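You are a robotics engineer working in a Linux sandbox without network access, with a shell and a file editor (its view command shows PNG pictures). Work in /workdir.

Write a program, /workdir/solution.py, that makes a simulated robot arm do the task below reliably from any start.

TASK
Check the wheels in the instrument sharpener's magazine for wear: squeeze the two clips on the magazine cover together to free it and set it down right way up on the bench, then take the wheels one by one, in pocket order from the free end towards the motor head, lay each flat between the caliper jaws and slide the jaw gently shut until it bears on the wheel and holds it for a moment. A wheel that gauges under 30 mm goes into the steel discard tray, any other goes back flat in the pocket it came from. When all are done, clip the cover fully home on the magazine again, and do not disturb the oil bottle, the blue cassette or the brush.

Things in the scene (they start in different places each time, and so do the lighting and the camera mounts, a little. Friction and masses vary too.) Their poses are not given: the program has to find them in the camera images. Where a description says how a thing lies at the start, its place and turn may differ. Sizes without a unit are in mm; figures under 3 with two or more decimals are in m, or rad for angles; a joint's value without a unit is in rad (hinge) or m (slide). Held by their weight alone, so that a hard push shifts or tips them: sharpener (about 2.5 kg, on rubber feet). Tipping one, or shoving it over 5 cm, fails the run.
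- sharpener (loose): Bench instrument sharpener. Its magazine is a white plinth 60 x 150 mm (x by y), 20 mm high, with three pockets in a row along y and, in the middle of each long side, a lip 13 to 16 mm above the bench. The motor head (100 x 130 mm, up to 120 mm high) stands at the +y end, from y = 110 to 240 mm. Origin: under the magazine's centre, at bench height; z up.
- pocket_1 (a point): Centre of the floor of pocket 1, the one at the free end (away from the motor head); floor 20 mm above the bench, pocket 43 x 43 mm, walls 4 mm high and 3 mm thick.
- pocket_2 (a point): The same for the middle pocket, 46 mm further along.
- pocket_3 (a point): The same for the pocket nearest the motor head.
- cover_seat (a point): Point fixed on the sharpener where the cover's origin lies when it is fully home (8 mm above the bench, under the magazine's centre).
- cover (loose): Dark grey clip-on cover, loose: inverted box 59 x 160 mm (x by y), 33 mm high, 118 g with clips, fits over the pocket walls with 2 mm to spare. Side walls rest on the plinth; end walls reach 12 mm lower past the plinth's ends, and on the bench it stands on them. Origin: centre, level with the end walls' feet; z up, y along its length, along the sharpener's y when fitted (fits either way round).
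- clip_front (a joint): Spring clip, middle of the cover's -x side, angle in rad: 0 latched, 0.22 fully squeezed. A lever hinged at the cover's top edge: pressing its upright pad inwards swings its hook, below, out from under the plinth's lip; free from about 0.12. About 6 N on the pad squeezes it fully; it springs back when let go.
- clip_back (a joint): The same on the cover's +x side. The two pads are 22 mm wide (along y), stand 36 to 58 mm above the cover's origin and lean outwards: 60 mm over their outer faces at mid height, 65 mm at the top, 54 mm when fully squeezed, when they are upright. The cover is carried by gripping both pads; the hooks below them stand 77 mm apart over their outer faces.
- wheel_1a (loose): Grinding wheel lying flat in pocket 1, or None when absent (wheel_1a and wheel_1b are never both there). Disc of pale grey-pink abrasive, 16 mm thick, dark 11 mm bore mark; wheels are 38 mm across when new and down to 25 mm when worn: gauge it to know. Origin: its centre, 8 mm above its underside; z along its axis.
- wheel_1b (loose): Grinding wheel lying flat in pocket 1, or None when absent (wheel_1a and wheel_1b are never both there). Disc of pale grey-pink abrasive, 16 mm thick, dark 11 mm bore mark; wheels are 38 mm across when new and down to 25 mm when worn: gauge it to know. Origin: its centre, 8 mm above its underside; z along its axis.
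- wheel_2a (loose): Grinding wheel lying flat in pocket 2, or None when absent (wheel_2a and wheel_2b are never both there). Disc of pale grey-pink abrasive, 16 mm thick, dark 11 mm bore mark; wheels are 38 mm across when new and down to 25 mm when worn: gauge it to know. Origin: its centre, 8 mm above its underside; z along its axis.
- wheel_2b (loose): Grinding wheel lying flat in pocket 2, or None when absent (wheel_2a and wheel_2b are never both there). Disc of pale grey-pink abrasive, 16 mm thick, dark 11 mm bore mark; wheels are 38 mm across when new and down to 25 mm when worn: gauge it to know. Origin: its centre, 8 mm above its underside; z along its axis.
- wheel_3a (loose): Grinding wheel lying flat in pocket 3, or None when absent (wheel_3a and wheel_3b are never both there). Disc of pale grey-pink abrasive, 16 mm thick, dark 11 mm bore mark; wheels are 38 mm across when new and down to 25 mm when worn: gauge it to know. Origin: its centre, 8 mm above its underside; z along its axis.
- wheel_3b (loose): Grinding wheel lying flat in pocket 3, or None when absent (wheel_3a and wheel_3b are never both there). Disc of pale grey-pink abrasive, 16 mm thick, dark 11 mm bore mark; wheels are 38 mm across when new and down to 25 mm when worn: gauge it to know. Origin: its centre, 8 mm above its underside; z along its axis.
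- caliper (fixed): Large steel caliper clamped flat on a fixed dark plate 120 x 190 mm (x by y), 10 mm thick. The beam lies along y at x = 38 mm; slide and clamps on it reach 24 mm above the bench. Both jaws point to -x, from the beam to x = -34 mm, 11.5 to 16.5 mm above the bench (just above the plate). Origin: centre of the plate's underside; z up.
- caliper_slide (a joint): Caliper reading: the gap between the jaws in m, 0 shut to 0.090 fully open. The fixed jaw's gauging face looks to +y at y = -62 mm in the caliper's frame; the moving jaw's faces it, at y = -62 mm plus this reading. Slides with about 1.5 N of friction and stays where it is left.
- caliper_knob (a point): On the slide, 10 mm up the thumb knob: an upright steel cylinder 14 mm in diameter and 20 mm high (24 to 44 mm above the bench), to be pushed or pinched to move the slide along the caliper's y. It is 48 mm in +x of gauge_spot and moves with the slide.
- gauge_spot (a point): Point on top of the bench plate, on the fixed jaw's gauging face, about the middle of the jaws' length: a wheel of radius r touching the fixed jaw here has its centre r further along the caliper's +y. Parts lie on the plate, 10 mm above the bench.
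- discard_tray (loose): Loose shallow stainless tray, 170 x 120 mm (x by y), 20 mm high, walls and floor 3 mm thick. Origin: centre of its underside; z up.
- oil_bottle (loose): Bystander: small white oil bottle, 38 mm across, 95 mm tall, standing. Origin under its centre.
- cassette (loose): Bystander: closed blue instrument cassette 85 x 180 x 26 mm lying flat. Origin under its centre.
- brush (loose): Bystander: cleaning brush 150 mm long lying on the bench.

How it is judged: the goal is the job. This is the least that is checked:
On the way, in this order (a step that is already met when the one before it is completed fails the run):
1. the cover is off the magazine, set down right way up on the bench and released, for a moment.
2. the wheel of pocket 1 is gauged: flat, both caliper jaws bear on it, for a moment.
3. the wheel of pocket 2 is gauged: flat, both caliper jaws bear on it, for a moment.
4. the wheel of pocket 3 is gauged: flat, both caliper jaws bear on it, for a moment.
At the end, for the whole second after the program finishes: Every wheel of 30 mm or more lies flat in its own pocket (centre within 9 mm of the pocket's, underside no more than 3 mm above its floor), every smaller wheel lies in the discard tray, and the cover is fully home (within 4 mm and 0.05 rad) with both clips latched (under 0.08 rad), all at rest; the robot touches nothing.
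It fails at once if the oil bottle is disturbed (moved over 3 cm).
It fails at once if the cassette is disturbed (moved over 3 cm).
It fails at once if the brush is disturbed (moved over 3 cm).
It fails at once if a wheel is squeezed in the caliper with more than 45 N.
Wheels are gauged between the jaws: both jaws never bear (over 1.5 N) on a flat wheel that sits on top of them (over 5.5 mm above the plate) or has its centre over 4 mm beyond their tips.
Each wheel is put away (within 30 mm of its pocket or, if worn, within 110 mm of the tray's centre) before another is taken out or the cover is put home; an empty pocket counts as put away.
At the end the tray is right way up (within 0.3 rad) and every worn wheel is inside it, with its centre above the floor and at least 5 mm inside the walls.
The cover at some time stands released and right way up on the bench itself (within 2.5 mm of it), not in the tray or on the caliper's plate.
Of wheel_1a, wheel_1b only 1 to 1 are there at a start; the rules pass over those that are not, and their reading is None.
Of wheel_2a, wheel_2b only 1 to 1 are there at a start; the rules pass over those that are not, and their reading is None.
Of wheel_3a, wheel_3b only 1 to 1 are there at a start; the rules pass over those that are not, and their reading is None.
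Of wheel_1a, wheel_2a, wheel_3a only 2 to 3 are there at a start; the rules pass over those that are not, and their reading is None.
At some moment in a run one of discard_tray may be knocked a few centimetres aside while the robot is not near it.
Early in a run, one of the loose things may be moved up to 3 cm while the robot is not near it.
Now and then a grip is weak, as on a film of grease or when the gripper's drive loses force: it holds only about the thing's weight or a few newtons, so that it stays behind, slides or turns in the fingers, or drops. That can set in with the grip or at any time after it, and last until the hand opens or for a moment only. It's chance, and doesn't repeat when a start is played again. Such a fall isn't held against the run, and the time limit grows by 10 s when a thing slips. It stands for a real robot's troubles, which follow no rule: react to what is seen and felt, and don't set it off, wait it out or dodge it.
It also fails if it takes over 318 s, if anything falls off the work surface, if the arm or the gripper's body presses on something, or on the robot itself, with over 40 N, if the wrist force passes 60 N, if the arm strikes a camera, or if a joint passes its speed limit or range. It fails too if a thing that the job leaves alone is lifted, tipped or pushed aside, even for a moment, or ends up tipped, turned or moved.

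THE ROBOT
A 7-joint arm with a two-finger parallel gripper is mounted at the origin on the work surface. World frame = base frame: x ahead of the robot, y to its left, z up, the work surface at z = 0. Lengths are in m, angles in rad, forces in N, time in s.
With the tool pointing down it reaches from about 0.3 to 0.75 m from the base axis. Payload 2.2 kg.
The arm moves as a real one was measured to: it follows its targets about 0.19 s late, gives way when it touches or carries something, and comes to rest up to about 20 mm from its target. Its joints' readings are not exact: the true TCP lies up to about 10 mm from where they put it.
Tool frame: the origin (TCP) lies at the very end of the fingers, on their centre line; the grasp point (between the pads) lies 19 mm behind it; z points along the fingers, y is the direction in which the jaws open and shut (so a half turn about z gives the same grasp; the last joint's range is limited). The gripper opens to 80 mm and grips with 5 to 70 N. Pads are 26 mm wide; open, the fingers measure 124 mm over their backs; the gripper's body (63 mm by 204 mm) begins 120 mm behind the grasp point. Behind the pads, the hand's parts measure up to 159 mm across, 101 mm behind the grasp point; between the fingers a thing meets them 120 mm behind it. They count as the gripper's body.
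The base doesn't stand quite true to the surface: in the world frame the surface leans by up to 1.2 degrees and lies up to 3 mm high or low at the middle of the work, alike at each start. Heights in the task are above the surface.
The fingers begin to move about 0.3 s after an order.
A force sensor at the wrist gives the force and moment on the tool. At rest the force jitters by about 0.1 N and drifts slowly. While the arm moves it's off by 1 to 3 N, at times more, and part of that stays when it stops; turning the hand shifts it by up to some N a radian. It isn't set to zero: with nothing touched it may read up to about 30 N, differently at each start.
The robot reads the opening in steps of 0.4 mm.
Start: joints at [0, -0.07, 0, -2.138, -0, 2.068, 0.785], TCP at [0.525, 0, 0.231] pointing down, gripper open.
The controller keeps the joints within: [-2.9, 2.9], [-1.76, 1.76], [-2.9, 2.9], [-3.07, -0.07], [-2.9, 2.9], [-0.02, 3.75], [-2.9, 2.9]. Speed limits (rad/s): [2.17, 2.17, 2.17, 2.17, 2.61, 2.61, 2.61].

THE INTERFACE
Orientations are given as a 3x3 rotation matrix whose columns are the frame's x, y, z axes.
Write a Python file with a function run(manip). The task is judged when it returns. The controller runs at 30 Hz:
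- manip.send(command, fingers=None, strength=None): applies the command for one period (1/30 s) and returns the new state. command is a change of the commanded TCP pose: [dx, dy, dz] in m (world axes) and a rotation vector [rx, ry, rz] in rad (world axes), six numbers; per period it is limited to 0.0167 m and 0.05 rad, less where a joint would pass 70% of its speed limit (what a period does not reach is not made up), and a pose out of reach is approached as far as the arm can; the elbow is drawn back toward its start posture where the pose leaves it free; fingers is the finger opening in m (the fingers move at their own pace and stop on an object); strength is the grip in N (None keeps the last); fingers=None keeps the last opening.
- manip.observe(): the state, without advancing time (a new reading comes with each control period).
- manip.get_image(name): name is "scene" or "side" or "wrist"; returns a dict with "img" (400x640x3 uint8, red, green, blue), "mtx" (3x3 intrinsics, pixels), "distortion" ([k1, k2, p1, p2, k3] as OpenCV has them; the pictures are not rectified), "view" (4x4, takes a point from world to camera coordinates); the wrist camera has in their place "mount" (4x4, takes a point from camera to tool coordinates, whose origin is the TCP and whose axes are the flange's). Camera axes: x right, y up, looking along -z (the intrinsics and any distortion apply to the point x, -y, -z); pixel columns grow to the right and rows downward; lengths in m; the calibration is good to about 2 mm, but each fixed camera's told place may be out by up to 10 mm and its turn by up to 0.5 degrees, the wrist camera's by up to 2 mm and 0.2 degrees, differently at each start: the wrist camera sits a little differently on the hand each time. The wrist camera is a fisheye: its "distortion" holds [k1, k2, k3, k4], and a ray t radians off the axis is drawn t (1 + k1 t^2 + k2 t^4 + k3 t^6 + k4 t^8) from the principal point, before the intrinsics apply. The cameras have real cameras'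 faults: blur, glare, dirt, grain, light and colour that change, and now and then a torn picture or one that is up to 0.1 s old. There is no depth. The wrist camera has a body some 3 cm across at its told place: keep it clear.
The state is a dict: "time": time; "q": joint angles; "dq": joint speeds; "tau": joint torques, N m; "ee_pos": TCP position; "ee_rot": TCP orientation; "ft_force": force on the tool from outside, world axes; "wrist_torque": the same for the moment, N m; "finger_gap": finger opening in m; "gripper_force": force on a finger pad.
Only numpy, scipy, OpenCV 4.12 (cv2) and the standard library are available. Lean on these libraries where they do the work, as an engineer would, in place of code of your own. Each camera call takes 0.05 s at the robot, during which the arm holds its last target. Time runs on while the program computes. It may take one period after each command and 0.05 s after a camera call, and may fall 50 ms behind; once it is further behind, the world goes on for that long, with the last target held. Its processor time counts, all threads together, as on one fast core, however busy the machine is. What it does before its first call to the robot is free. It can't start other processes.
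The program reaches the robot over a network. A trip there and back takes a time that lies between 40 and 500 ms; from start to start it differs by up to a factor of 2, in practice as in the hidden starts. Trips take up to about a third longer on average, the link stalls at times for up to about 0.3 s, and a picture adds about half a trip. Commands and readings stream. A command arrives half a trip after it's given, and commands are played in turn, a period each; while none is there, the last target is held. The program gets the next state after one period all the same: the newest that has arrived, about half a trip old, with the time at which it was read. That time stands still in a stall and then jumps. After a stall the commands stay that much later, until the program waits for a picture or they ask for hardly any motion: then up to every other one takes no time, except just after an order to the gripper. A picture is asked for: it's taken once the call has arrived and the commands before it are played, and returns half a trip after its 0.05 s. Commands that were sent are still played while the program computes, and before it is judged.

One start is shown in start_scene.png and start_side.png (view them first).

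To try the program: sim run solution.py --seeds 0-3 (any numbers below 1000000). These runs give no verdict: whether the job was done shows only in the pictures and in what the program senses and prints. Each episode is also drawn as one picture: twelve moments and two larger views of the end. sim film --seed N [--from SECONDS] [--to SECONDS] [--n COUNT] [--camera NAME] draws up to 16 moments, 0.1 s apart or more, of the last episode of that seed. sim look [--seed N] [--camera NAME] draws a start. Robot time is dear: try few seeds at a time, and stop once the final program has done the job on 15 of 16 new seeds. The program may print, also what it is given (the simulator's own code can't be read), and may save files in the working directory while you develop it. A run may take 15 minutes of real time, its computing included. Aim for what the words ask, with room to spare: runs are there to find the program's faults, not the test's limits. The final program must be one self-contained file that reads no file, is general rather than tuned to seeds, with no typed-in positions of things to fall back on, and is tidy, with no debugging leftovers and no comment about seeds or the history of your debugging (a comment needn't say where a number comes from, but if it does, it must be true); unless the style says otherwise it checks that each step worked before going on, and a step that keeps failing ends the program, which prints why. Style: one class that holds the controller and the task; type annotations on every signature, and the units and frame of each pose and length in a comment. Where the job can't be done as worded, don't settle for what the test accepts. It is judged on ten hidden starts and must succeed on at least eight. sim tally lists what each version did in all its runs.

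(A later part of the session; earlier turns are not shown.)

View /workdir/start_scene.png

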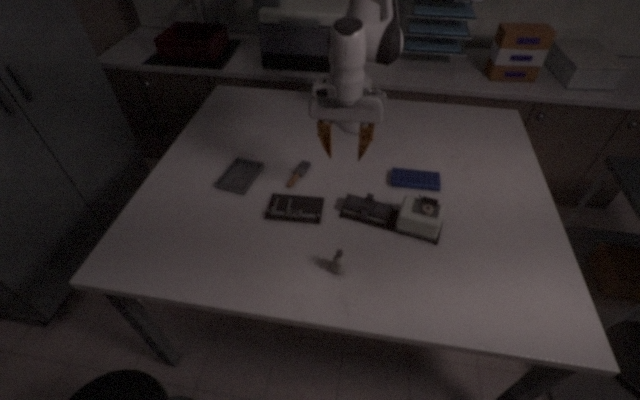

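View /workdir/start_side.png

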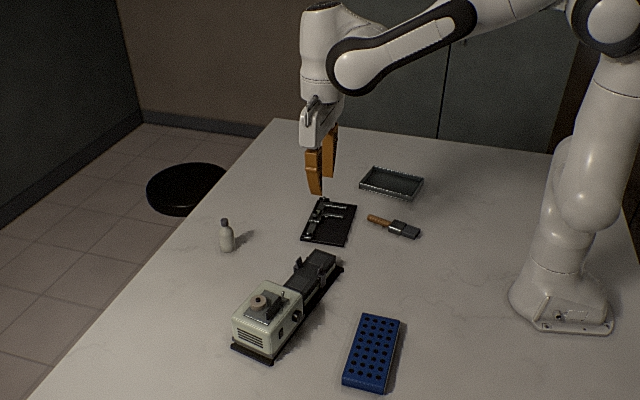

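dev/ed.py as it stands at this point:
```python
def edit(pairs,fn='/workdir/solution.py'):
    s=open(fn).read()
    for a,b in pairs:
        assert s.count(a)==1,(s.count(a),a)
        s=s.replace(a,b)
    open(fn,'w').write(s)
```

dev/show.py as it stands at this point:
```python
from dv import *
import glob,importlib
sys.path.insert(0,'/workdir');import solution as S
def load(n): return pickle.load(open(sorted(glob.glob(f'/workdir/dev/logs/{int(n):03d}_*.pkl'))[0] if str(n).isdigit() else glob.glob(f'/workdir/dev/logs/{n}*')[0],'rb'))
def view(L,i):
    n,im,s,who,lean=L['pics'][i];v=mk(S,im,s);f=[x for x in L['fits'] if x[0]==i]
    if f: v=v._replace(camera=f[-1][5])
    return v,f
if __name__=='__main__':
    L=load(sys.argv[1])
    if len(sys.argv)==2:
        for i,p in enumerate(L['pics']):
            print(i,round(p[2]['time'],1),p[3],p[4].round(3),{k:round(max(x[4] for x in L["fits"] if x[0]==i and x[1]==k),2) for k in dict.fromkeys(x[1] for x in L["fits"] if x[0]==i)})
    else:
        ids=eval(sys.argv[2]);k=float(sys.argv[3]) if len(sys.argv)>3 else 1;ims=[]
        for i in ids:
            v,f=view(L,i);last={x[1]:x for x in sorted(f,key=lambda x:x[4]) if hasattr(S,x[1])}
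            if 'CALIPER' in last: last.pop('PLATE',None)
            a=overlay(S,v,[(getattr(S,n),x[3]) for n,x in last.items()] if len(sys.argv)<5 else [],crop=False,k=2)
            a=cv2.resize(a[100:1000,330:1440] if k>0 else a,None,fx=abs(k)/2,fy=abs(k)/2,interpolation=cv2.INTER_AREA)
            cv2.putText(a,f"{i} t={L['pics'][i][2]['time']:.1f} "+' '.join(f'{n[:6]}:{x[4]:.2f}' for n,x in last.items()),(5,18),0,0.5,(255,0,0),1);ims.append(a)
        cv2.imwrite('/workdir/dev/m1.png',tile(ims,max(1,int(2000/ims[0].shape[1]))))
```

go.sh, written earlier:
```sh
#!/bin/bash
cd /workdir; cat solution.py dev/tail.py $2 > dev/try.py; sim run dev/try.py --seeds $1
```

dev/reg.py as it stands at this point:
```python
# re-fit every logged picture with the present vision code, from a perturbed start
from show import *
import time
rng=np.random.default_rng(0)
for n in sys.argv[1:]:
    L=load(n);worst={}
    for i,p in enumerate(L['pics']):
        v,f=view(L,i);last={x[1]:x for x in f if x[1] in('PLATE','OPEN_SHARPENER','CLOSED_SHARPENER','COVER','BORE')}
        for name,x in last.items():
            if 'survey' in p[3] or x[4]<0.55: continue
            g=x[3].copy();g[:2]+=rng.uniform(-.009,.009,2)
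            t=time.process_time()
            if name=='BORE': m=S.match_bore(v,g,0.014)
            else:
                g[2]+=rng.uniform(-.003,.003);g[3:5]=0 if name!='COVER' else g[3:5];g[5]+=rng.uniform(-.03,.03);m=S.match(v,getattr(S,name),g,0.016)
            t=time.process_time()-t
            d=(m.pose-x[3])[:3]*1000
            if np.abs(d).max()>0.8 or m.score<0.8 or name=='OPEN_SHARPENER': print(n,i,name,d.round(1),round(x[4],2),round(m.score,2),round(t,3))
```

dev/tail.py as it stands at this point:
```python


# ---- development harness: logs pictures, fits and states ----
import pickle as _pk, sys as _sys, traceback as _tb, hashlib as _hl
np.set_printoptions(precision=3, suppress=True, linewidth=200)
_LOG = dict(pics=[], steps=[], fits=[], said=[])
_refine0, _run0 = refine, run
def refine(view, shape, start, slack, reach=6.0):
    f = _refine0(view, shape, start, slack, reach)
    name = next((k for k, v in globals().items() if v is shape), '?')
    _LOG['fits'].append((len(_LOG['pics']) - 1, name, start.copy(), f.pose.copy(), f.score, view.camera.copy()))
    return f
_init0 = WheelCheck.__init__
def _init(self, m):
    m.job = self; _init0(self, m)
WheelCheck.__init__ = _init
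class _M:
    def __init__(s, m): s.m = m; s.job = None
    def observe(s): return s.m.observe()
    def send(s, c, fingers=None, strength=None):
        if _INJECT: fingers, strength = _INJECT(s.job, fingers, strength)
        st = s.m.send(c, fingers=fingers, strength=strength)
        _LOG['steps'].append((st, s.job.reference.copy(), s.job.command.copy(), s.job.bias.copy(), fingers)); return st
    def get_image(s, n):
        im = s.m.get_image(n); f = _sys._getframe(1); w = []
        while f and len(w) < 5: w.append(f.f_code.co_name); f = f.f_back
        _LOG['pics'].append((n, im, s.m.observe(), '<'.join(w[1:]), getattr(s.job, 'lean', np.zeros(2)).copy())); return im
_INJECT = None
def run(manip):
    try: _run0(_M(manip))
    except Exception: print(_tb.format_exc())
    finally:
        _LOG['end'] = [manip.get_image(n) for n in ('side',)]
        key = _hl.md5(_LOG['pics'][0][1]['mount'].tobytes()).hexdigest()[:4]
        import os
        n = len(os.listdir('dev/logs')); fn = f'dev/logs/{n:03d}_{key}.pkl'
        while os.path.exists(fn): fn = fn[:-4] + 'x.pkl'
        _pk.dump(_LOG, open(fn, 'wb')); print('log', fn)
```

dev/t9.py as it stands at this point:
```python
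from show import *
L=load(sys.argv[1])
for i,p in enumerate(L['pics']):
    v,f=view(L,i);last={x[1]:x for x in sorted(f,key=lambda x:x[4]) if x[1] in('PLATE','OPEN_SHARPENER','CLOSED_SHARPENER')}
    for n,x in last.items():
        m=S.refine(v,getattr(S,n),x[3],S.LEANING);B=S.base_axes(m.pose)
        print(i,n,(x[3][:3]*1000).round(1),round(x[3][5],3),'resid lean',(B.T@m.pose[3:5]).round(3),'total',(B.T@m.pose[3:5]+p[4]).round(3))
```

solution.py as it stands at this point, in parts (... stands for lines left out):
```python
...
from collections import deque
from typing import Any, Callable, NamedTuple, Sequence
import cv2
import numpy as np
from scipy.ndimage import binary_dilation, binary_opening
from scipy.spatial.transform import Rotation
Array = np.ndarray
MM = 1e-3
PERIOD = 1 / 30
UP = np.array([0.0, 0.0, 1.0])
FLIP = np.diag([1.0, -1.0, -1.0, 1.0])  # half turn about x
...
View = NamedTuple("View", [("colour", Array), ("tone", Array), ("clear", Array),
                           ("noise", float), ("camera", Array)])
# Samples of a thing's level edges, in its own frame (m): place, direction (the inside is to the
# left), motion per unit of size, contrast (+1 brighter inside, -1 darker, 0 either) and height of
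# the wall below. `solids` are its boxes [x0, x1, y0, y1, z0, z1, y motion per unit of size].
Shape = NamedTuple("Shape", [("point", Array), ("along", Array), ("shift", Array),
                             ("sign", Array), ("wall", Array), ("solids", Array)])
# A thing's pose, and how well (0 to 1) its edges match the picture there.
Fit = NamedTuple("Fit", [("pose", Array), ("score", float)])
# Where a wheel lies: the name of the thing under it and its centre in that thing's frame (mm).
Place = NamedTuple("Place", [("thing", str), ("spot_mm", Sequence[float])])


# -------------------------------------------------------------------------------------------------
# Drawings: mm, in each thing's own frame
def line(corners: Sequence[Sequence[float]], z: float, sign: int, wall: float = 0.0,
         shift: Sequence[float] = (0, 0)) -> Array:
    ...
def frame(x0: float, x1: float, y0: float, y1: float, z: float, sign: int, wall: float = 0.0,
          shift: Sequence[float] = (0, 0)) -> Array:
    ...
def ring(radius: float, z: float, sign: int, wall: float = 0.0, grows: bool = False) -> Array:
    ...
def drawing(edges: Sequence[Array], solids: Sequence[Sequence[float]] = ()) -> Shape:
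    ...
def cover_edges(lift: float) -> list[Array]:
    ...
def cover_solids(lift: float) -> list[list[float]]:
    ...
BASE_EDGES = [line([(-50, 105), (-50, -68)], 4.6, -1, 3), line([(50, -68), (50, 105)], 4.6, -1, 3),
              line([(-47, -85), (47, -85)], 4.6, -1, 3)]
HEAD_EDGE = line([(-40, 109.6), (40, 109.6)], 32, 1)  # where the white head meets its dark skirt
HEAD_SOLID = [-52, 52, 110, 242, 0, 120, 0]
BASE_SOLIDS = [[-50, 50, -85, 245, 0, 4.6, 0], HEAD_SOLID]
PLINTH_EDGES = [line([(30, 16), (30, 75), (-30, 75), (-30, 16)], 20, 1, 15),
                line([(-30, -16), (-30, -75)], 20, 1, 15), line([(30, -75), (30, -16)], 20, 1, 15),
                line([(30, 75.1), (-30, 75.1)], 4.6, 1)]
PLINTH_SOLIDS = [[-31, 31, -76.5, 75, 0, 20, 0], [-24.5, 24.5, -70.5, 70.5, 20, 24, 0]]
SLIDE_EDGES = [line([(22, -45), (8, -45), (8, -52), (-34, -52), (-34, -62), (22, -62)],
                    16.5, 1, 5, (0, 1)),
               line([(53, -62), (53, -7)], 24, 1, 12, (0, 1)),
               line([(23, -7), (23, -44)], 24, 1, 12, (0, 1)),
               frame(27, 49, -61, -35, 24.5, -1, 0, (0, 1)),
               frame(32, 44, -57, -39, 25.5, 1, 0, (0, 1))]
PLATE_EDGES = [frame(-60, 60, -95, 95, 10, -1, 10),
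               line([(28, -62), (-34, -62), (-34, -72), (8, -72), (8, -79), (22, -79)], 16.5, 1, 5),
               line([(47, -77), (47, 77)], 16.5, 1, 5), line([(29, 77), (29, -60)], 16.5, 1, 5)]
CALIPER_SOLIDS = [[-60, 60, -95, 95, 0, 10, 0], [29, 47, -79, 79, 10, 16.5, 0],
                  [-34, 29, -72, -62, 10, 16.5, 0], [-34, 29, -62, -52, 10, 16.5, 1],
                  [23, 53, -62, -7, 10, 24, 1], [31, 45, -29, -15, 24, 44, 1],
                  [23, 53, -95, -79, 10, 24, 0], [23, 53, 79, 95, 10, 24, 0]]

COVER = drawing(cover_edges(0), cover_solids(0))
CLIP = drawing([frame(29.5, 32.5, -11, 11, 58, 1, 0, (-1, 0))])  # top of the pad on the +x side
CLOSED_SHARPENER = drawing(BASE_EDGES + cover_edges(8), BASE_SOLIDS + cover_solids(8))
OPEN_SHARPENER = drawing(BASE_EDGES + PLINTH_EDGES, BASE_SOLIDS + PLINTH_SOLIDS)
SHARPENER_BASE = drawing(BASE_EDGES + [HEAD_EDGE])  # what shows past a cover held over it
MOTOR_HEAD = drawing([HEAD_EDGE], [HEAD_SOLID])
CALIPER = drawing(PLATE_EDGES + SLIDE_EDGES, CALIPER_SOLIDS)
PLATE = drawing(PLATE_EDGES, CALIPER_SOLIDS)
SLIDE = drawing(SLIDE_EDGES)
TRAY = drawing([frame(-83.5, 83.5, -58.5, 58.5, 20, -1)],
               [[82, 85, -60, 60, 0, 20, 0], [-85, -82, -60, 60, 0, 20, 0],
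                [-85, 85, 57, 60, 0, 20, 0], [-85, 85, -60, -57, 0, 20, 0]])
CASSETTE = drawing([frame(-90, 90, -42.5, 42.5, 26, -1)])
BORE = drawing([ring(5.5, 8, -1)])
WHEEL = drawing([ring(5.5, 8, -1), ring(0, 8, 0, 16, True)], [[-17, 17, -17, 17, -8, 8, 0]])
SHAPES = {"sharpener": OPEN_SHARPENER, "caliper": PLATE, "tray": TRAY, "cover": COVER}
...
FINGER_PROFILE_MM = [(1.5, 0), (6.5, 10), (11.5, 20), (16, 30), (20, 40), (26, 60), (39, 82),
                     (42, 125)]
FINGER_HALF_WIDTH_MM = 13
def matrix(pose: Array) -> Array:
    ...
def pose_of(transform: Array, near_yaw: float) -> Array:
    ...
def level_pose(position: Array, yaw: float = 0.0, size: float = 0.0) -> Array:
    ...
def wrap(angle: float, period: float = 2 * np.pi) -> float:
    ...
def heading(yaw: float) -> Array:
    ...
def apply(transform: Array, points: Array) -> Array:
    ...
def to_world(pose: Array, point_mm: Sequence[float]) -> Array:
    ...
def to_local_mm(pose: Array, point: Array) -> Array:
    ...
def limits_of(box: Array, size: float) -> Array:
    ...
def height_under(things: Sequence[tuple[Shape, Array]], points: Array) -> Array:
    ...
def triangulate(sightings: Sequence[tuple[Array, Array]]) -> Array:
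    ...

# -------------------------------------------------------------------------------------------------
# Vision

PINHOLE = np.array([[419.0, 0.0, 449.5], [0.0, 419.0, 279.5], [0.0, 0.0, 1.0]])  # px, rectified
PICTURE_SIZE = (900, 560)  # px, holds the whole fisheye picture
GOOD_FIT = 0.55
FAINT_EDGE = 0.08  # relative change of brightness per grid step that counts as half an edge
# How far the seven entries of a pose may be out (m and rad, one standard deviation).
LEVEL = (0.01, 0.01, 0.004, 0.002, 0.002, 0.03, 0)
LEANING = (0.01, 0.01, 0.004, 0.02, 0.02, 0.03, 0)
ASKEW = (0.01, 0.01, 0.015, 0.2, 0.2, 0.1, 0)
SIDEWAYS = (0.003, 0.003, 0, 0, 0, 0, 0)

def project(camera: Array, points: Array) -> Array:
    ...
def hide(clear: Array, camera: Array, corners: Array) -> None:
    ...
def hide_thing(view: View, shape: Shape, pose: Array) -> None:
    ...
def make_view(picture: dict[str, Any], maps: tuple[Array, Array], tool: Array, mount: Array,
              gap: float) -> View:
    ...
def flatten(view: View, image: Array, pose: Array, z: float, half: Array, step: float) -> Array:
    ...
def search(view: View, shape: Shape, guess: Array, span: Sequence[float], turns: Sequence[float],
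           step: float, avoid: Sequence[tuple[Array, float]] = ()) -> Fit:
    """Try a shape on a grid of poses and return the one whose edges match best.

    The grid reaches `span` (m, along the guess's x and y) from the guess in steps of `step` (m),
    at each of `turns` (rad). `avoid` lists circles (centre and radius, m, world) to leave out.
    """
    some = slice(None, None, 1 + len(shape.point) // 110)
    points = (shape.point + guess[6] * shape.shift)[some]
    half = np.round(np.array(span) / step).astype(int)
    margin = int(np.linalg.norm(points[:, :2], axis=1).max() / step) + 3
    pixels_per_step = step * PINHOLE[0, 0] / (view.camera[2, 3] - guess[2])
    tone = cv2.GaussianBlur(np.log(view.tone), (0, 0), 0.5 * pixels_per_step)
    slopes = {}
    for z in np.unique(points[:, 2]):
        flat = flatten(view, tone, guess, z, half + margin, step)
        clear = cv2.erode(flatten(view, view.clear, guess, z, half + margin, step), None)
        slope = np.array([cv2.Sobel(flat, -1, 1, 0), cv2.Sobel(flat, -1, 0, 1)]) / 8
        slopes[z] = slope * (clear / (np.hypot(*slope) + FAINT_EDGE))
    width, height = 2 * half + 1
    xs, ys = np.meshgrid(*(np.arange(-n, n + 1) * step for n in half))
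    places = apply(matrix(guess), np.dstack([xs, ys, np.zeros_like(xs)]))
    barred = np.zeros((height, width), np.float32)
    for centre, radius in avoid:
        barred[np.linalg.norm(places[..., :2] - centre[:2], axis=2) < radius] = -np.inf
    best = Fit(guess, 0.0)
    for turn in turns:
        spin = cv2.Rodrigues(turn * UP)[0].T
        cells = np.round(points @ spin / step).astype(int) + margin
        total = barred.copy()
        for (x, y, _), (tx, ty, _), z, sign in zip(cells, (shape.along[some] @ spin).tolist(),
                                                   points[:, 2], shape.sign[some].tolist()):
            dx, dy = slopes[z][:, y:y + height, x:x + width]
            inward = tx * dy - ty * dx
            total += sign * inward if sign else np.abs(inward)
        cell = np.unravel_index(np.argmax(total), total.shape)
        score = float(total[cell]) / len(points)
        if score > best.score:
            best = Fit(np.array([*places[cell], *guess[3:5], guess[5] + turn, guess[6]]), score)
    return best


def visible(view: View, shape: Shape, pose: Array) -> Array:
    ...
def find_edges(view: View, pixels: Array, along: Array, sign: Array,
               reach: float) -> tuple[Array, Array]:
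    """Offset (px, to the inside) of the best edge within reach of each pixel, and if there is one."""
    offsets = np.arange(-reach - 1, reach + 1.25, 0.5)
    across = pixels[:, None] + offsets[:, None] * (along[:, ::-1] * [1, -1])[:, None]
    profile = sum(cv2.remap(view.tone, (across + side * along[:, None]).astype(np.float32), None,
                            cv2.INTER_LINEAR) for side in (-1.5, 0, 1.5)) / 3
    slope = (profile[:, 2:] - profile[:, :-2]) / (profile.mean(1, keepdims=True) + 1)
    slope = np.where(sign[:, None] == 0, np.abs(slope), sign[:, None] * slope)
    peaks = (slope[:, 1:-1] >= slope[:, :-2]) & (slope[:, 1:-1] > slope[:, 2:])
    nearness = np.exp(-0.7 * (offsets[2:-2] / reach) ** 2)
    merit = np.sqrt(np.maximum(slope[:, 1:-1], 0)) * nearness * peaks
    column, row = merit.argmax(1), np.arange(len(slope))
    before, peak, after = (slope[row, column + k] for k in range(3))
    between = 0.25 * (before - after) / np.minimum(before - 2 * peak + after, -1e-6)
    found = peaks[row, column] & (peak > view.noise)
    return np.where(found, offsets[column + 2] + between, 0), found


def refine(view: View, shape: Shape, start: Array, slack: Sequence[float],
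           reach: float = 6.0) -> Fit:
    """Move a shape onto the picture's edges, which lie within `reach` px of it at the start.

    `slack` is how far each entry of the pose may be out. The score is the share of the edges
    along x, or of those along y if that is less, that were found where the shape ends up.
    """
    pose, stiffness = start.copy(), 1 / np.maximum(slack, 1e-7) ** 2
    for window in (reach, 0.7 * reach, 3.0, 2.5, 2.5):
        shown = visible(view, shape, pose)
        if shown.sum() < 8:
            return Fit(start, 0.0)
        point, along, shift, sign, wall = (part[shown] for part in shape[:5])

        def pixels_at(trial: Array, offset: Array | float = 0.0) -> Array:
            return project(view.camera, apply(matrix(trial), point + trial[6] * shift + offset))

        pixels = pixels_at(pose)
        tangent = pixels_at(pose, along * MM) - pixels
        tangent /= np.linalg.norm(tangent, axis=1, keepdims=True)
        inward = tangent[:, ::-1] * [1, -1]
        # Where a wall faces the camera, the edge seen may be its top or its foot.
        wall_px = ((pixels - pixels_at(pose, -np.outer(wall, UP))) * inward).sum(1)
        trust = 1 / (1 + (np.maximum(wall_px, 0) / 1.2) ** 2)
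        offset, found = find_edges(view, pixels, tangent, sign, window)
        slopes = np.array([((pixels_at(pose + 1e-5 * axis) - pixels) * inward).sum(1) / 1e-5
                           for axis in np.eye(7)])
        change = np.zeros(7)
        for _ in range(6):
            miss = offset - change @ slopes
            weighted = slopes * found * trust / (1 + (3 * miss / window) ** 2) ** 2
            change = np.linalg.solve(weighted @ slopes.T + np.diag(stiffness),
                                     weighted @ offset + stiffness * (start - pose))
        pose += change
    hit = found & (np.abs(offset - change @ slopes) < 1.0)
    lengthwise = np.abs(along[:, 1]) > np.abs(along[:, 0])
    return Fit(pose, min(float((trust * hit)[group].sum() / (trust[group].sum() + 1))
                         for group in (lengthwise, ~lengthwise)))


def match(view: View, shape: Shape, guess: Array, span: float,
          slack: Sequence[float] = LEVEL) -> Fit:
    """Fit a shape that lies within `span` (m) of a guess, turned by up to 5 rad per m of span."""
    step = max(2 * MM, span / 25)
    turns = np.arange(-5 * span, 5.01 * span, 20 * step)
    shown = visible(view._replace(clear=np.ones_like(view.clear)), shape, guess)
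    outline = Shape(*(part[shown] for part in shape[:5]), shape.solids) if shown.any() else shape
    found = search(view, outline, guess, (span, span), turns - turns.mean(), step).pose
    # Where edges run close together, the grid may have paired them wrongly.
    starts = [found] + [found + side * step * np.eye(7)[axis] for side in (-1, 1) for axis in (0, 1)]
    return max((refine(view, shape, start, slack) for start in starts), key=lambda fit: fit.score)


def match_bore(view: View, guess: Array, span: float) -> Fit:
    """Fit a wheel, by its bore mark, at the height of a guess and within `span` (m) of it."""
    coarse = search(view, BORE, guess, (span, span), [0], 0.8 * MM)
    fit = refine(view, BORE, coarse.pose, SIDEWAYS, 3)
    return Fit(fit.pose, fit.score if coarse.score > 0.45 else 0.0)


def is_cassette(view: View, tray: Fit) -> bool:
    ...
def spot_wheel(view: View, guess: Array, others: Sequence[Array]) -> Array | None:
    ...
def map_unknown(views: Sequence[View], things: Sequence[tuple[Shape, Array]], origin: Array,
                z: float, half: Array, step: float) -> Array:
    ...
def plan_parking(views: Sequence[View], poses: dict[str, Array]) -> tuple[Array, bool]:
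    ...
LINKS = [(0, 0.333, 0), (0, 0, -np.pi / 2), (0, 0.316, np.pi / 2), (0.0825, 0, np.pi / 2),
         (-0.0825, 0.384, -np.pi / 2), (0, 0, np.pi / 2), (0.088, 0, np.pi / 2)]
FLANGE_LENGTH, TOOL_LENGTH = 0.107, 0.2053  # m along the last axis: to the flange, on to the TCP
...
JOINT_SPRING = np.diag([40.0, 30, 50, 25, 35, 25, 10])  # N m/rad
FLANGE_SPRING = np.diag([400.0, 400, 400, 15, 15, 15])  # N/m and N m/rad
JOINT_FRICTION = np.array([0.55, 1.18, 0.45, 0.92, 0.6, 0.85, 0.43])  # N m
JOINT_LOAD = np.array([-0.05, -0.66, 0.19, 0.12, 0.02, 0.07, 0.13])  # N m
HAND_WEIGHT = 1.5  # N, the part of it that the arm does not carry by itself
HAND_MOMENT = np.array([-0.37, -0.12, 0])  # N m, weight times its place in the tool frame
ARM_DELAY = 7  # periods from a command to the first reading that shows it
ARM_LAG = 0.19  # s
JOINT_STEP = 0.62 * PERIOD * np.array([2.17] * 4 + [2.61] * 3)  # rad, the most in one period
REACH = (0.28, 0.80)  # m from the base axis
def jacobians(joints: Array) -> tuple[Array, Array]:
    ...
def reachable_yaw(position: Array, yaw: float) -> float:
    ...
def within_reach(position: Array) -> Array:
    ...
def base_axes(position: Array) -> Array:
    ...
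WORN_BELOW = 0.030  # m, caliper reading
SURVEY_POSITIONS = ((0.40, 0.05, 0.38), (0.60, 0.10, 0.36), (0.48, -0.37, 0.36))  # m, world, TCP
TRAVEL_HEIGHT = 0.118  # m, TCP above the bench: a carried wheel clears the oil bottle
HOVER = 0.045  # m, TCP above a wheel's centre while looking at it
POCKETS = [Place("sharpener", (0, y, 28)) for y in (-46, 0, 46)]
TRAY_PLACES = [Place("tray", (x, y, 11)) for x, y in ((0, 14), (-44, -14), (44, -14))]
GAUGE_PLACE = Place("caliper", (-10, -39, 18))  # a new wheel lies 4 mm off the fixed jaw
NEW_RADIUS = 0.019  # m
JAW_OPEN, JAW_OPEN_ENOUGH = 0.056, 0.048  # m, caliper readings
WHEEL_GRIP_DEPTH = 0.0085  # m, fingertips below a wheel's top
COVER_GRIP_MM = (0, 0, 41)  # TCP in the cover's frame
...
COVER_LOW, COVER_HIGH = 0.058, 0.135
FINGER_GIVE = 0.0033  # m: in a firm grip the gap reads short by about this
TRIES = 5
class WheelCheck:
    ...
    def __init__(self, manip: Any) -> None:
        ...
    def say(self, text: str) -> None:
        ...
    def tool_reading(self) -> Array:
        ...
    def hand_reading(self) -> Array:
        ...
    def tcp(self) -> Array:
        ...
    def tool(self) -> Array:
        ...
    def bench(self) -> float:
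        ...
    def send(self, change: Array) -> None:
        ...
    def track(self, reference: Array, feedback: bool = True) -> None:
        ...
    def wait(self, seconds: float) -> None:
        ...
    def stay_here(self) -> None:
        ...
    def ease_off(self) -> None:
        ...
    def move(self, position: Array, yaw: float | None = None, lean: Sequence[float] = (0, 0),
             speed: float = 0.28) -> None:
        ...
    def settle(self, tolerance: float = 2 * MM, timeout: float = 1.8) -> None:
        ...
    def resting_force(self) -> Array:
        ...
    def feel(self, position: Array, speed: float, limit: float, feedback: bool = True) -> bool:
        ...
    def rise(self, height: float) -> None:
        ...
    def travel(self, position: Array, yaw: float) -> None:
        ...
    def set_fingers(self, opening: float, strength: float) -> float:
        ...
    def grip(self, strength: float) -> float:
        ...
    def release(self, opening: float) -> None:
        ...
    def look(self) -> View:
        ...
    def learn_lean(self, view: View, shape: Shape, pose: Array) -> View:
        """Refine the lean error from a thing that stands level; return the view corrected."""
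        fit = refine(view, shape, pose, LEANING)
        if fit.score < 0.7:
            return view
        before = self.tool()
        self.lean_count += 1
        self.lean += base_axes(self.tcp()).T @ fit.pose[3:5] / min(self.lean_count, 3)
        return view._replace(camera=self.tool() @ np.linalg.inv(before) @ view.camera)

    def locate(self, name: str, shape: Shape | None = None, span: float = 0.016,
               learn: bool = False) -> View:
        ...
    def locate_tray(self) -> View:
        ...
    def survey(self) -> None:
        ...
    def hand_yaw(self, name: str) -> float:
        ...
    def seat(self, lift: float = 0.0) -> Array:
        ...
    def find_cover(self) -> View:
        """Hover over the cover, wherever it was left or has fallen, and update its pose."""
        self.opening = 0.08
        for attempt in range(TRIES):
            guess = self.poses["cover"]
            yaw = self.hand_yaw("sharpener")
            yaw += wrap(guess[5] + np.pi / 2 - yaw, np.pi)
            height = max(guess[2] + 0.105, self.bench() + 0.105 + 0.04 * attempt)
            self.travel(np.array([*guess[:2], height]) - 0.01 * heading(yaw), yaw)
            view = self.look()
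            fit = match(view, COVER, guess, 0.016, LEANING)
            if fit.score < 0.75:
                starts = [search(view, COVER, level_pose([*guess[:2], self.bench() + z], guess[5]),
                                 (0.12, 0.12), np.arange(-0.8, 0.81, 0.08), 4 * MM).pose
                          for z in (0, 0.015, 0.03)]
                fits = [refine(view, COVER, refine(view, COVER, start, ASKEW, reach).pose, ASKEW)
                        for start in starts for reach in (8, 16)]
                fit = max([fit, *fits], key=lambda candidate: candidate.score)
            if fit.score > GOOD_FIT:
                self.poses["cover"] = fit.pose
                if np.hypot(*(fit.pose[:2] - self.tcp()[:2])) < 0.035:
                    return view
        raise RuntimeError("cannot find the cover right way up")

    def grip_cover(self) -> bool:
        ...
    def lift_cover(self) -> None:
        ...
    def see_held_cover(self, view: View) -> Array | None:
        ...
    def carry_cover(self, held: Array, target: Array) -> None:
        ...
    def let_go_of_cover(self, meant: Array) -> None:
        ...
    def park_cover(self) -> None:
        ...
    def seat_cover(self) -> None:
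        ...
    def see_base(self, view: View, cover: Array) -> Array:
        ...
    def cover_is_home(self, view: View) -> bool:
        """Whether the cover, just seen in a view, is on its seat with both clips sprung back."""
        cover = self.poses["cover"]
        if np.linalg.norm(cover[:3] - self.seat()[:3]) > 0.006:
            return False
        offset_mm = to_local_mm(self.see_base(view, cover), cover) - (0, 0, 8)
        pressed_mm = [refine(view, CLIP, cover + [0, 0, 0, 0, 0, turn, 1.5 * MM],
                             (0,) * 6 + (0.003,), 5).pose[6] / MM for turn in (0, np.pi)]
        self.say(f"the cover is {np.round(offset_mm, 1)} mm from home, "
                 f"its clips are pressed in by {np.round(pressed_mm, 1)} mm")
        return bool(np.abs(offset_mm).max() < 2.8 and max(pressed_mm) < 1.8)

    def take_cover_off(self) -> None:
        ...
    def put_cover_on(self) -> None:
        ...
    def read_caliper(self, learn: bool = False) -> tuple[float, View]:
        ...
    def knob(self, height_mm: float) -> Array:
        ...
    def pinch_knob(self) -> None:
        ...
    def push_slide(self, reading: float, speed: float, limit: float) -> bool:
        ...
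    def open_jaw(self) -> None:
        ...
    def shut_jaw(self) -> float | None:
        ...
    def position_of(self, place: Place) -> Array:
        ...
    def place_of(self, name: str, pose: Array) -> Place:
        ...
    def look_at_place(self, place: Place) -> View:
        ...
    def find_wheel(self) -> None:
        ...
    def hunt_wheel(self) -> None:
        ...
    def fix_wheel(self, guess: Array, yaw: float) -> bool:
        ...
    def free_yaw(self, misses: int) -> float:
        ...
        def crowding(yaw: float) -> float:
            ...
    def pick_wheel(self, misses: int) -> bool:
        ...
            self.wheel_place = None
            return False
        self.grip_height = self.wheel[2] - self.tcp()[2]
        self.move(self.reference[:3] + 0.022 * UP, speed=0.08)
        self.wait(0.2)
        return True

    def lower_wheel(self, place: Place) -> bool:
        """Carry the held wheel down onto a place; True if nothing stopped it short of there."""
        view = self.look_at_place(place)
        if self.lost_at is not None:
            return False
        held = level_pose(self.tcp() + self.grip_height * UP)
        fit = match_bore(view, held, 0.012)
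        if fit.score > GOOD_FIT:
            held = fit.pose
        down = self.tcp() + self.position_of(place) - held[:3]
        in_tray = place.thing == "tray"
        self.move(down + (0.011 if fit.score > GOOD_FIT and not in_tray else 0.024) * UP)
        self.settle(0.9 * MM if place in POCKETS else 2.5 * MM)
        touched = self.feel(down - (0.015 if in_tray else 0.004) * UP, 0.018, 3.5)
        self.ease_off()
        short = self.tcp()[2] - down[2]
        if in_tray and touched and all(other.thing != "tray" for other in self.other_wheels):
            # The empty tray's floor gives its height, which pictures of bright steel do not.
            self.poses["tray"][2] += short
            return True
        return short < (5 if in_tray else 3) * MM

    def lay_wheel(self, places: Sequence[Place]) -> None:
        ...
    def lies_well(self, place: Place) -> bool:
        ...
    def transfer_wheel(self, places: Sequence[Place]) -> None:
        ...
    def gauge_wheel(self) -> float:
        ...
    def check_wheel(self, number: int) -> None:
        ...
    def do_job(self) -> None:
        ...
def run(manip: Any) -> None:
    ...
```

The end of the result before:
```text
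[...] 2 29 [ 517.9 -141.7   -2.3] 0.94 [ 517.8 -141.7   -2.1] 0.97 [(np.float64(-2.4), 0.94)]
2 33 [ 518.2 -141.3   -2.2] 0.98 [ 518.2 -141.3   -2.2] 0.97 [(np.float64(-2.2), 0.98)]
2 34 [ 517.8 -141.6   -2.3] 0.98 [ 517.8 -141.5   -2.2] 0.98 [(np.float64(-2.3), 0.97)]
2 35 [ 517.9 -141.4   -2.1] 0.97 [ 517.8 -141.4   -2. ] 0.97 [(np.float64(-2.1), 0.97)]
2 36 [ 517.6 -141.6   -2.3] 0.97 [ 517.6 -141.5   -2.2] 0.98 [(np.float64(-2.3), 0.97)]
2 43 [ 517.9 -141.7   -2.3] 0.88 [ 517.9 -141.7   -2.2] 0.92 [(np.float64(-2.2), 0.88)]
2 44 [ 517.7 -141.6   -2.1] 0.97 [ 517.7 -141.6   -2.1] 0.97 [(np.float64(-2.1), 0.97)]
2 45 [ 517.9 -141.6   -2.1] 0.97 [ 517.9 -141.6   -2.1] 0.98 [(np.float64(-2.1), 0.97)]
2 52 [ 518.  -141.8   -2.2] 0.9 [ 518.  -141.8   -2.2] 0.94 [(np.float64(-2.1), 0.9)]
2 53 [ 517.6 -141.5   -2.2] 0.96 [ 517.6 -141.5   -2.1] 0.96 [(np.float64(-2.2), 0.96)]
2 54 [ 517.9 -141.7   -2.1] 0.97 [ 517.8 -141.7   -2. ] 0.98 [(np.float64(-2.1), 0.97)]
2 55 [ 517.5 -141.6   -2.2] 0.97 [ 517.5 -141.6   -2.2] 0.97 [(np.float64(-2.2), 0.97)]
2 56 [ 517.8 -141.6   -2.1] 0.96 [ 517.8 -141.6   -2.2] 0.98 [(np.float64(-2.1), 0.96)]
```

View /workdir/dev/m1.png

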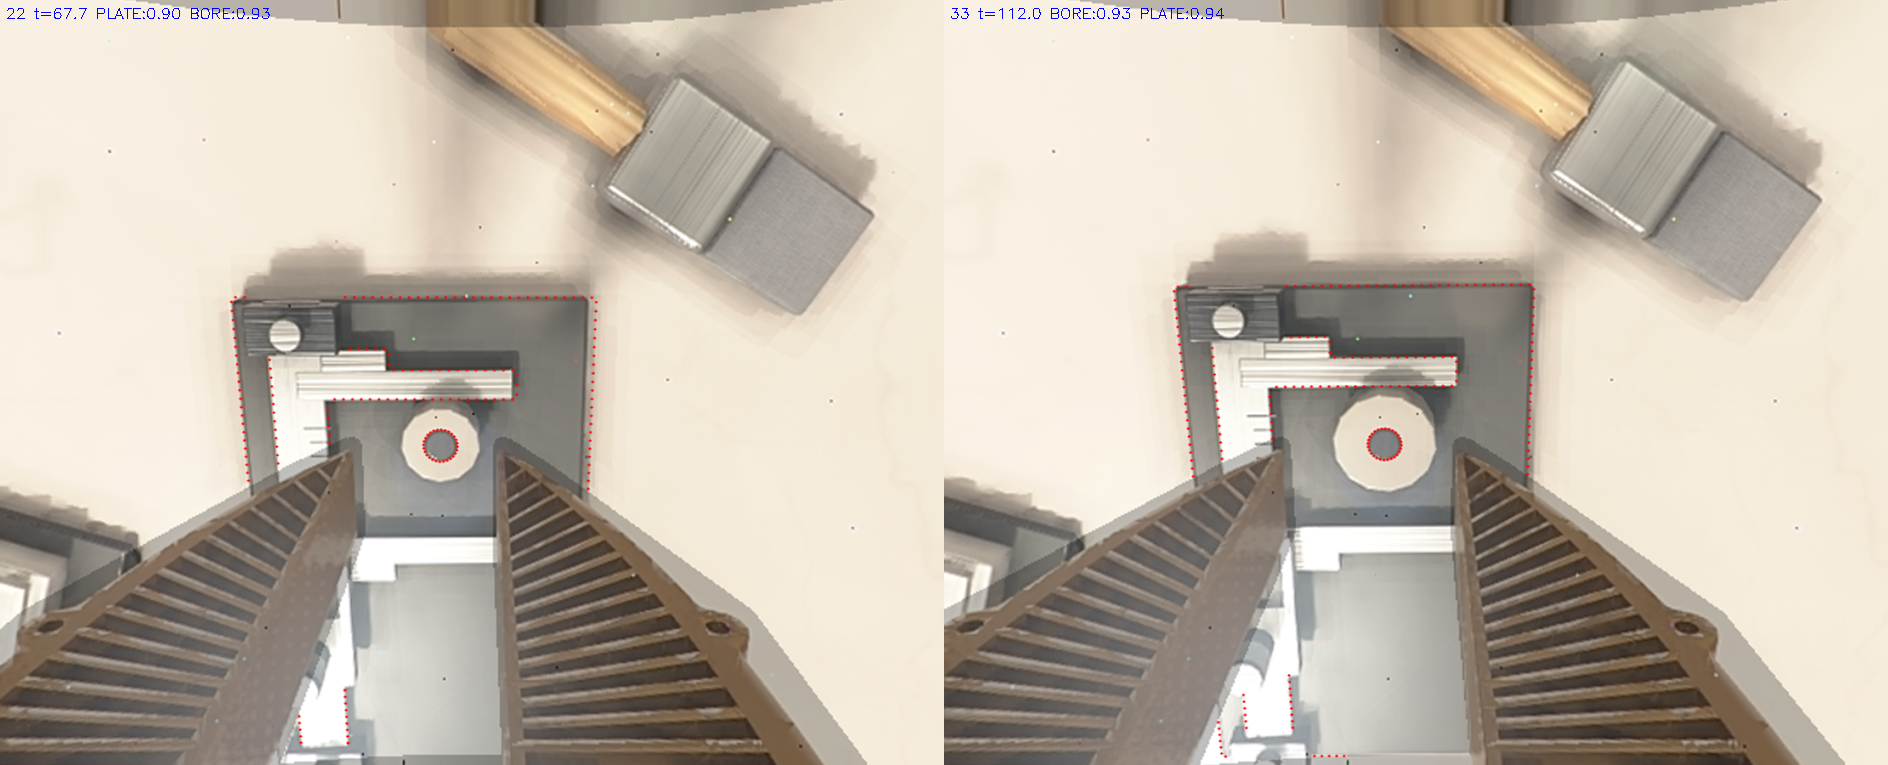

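```bash
cd /workdir/dev; python3 - <<'E'
from ed import edit
s=open('/workdir/solution.py').read()
def between(a,b): i=s.index(a);return s[i:s.index(b,i)]
edit([
('''# A thing's pose, and how well (0 to 1) its edges match the picture there.
Fit = NamedTuple("Fit", [("pose", Array), ("score", float)])''','''# A thing's pose, the share (0 to 1) of its edges found there, and how strongly (0 to 1) they show.
Fit = NamedTuple("Fit", [("pose", Array), ("score", float), ("contrast", float)])'''),
('best = Fit(guess, 0.0)','best = Fit(guess, 0.0, 0.0)'),
('''        if score > best.score:
            best = Fit(np.array([*places[cell], *guess[3:5], guess[5] + turn, guess[6]]), score)
''','''        if score > best.score:
            pose = np.array([*places[cell], *guess[3:5], guess[5] + turn, guess[6]])
            best = Fit(pose, score, score)
'''),
('''    """Offset (px, to the inside) of the best edge within reach of each pixel, and if there is one."""''',
'''    """Offset (px, inwards) and relative slope of the best edge near each pixel; 0 for none."""'''),
('return np.where(found, offsets[column + 2] + between, 0), found','return np.where(found, offsets[column + 2] + between, 0), peak * found'),
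('return Fit(start, 0.0)','return Fit(start, 0.0, 0.0)'),
('offset, found = find_edges(','offset, strength = find_edges('),
('slopes * found * trust','slopes * (strength > 0) * trust'),
('''    hit = found & (np.abs(offset - change @ slopes) < 1.0)
''','''    hit = (strength > 0) & (np.abs(offset - change @ slopes) < 1.0)
'''),
('''    return Fit(pose, min(float((trust * hit)[group].sum() / (trust[group].sum() + 1))
                         for group in (lengthwise, ~lengthwise)))
''','''    score = min((trust * hit)[group].sum() / (trust[group].sum() + 1)
                for group in (lengthwise, ~lengthwise))
    return Fit(pose, score, np.average(hit * strength / (strength + FAINT_EDGE), weights=trust))
'''),
('''    starts = [found] + [found + side * step * np.eye(7)[axis] for side in (-1, 1) for axis in (0, 1)]
    return max((refine(view, shape, start, slack) for start in starts), key=lambda fit: fit.score)
''','''    fits = [refine(view, shape, found + step * np.array([x, y, 0, 0, 0, 0, 0]), slack)
            for x, y in ((0, 0), (1, 0), (-1, 0), (0, 1), (0, -1))]
    return max(fits, key=lambda fit: fit.contrast)
'''),
('return Fit(fit.pose, fit.score if coarse.score > 0.45 else 0.0)','return fit if coarse.score > 0.4 else fit._replace(score=0.0)'),
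('brightness per grid step that','brightness per pixel or grid step that'),
(between('    def lower_wheel(','        touched = self.feel(down'),'''    def aim_wheel(self, view: View, place: Place) -> Array:
        """The TCP position (m, world) that puts the held wheel on a place, both just seen."""
        held = level_pose(self.tcp() + self.grip_height * UP)
        fit = match_bore(view, held, 0.012)
        centre = fit.pose[:3] if fit.score > GOOD_FIT else held[:3]
        return self.tcp() + self.position_of(place) - centre

    def lower_wheel(self, place: Place) -> bool:
        """Carry the held wheel down onto a place; True if nothing stopped it short of there."""
        in_tray = place.thing == "tray"
        down = self.aim_wheel(self.look_at_place(place), place)
        if self.lost_at is not None:
            return False
        self.move(down + (0.024 if in_tray else 0.013) * UP)
        self.settle(2.5 * MM)
        if place in POCKETS:  # a new wheel fits with little to spare
            down = self.aim_wheel(self.locate("sharpener"), place)
            self.move(down + 0.011 * UP)
            self.settle(0.9 * MM)
'''),
])
E
sed -i 's/return f$/return f/; s/f.score, view.camera.copy()))/f.score, view.camera.copy(), f.contrast))/' tail.py; sed -i 's/sorted(f,key=lambda x:x\[4\])/sorted(f,key=lambda x:x[-1] if len(x)>6 else x[4])/' show.py t9.py
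python3 - <<'E'
s=open('reg.py').read()
s=s.replace("last={x[1]:x for x in f if","last={x[1]:x for x in sorted(f,key=lambda x:x[-1] if len(x)>6 else x[4]) if").replace(" or name=='OPEN_SHARPENER'","").replace("        for name,x in last.items():","        for name,x in list(last.items())*3:")
open('reg.py','w').write(s)
E
python3 reg.py 2 3 4
```

```text
2 4 PLATE [ 0.9  1.4 -0.3] 0.9 0.9 0.06
2 4 PLATE [ 0.9  1.4 -0.2] 0.9 0.9 0.058
2 4 PLATE [ 0.9  1.4 -0.2] 0.9 0.9 0.059
2 32 OPEN_SHARPENER [ 0.1 -0.9  0.3] 0.78 0.93 0.039
2 32 OPEN_SHARPENER [ 0.1 -0.9  0.3] 0.78 0.93 0.038
2 32 OPEN_SHARPENER [ 0.1 -0.9  0.3] 0.78 0.93 0.038
3 6 PLATE [ 1.5  2.  -0.3] 0.87 0.87 0.06
3 6 PLATE [ 1.5  2.  -0.3] 0.87 0.87 0.058
3 6 PLATE [ 1.5  2.  -0.3] 0.87 0.87 0.058
4 13 COVER [0. 0. 0.] 0.8 0.8 0.036
4 13 COVER [-0. -0. -0.] 0.8 0.8 0.036
4 13 COVER [0. 0. 0.] 0.8 0.8 0.036
4 22 PLATE [ 1.1  1.4 -4.4] 0.9 0.88 0.053
4 22 PLATE [ 1.1  1.4 -4.3] 0.9 0.88 0.053
4 22 PLATE [ 1.2  1.4 -4.4] 0.9 0.87 0.051
4 46 COVER [-0.  0.  0.] 0.74 0.74 0.037
4 46 COVER [-0.  0.  0.] 0.74 0.74 0.037
4 46 COVER [-0. -0. -0.] 0.74 0.74 0.037
```

```bash
cd /workdir/dev; cat > t11.py <<'E'
from show import *
ims=[]
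for n in sys.argv[1:]:
  L=load(n)
  for i,p in enumerate(L['pics']):
    v,f=view(L,i);c=[x for x in f if x[1]=='COVER']
    if c and p[3].startswith('find_cover'):
        cv=max(c,key=lambda x:x[-1] if len(x)>6 else x[4])[3]
        fs=[S.refine(v,S.CLIP,cv+[0,0,0,0,0,t,1.5e-3],(0,)*6+(0.003,),5) for t in (0,np.pi)]
        print(n,i,[(round(x.pose[6]*1e3,1),round(x.score,2)) for x in fs])
        u=S.project(v.camera,S.to_world(cv,(0,0,50)));x,y=(u*3).astype(int)
        ims.append(overlay(S,v,[(S.CLIP,x.pose) for x in fs],crop=False,k=3)[y-110:y+110,x-320:x+320])
cv2.imwrite('m1.png',tile(ims[:18],3))
E
python3 t11.py 2 4
```

View /workdir/dev/m1.png

```text
2 8 [(np.float64(0.6), np.float64(0.67)), (np.float64(0.6), np.float64(0.67))]
2 10 [(np.float64(0.8), np.float64(0.33)), (np.float64(0.6), np.float64(0.33))]
4 13 [(np.float64(0.9), np.float64(0.33)), (np.float64(0.5), np.float64(0.67))]
4 15 [(np.float64(0.9), np.float64(0.67)), (np.float64(0.6), np.float64(0.0))]
4 45 [(np.float64(0.8), np.float64(0.67)), (np.float64(0.7), np.float64(0.33))]
4 50 [(np.float64(0.9), np.float64(0.67)), (np.float64(0.7), np.float64(0.67))]
```

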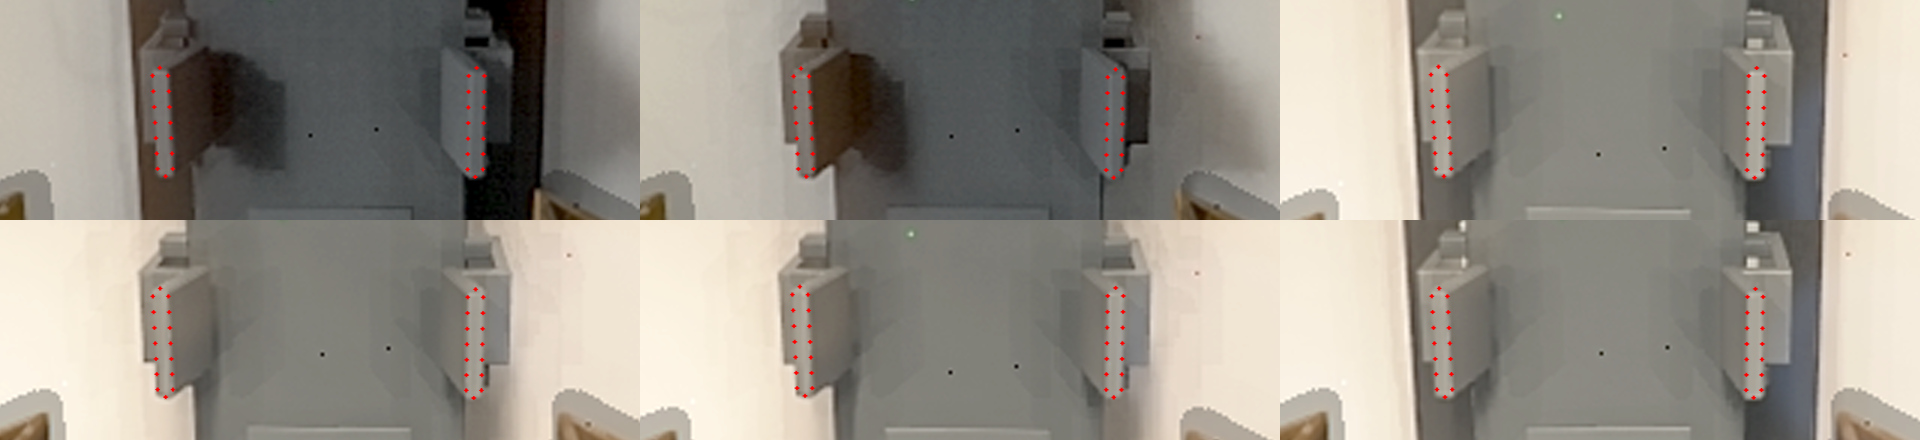

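```bash
cd /workdir/dev; python3 - <<'E'
from ed import edit
edit([('frame(29.5, 32.5, -11, 11, 58','frame(28.8, 31.8, -11, 11, 58'),('max(pressed_mm) < 1.8','max(pressed_mm) < 1.4'),
('if fit.score < 0.75:\n                starts','if fit.score < 0.7:\n                starts')])
E
cd ..; nproc; time dev/go.sh 3-5
```

```text
4
seed 3: ran (189.47 s, 3.8 s of it while the program computed)
  peaks (forces smoothed over 0.04 s; joint_speed as a share of its limit): {'wrist_N': 8.34, 'joint_speed': 0.55}
  printed:
      6.9 s  caliper at [ 0.51  -0.065] m, turned 0.08 rad
      6.9 s  sharpener at [0.64  0.129] m, turned 0.00 rad
      6.9 s  tray at [ 0.425 -0.42 ] m, turned 0.51 rad
     37.0 s  the cover stands on the bench
     61.7 s  the jaws hold the wheel with 7.6 N at 36.4 mm
     80.3 s  wheel 1 gauged 36.4 mm and lies in the sharpener at [  0.1 -46.2] mm
    104.3 s  the jaws hold the wheel with 7.7 N at 34.3 mm
    124.0 s  wheel 2 gauged 34.3 mm and lies in the sharpener at [ 0.7 -0.3] mm
    148.3 s  the jaws hold the wheel with 7.7 N at 25.3 mm
    166.8 s  wheel 3 gauged 25.3 mm and lies in the tray at [-47.6 -15.4] mm
    180.1 s  DBG ends [[0.6, -79.3, 50.0], [0.7, 80.7, 50.3]]
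    181.6 s  DBG ends [[0.1, -79.4, 19.5], [0.8, 80.6, 18.7]]
    182.4 s  DBG ends [[0.4, -80.4, 19.5], [0.8, 79.6, 19.2]]
    183.0 s  DBG ends [[0.0, -80.5, 19.2], [0.1, 79.5, 19.0]]
    187.8 s  the cover is [ 0.8 -1.4  0.2] mm from home, its clips are pressed in by [ 0.2 -0.1] mm
    187.8 s  done
    log dev/logs/007_eda7.pkl
seed 4: ran (175.66 s, 4.31 s of it while the program computed)
  peaks (forces smoothed over 0.04 s; joint_speed as a share of its limit): {'wrist_N': 7.96, 'joint_speed': 0.54}
  printed:
      6.9 s  caliper at [ 0.585 -0.051] m, turned 0.00 rad
      6.9 s  sharpener at [0.605 0.209] m, turned -0.16 rad
      6.9 s  tray at [ 0.475 -0.49 ] m, turned -1.57 rad
     37.8 s  the cover stands on the bench
     63.7 s  the jaws hold the wheel with 7.2 N at 26.2 mm
     86.7 s  wheel 1 gauged 26.2 mm and lies in the tray at [ 46.6 -17.4] mm
     92.2 s  the wheel is not where it was left
    104.5 s  found the wheel at [0.612 0.267 0.031] m
    128.4 s  the jaws hold the wheel with 7.2 N at 38.2 mm
    147.4 s  wheel 2 gauged 38.2 mm and lies in the sharpener at [ 0.7 -0.1] mm
    149.8 s  the wheel is not where it was left
    174.0 s  stopped: cannot find the wheel lying flat anywhere near where it fell
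    log dev/logs/006_4a09.pkl
seed 5: ran (57.5 s, 1.95 s of it while the program computed)
  peaks (forces smoothed over 0.04 s; joint_speed as a share of its limit): {'wrist_N': 4.14, 'joint_speed': 0.6}
  printed:
      6.9 s  caliper at [ 0.67  -0.171] m, turned -0.16 rad
      6.9 s  sharpener at [0.63  0.089] m, turned -0.08 rad
      6.9 s  tray at [ 0.405 -0.34 ] m, turned 0.75 rad
     28.4 s  the cover stands on the bench
     31.8 s  the wheel is not where it was left
     56.0 s  stopped: cannot find the wheel lying flat anywhere near where it fell
    log dev/logs/005_8f4c.pkl
seed 3 drawn, picture: /workdir/pics/film_10_3.png
seed 4 drawn, picture: /workdir/pics/film_10_4.png
seed 5 drawn, picture: /workdir/pics/film_10_5.png
3 run

real	2m33.210s
user	0m0.029s
sys	0m0.010s
```

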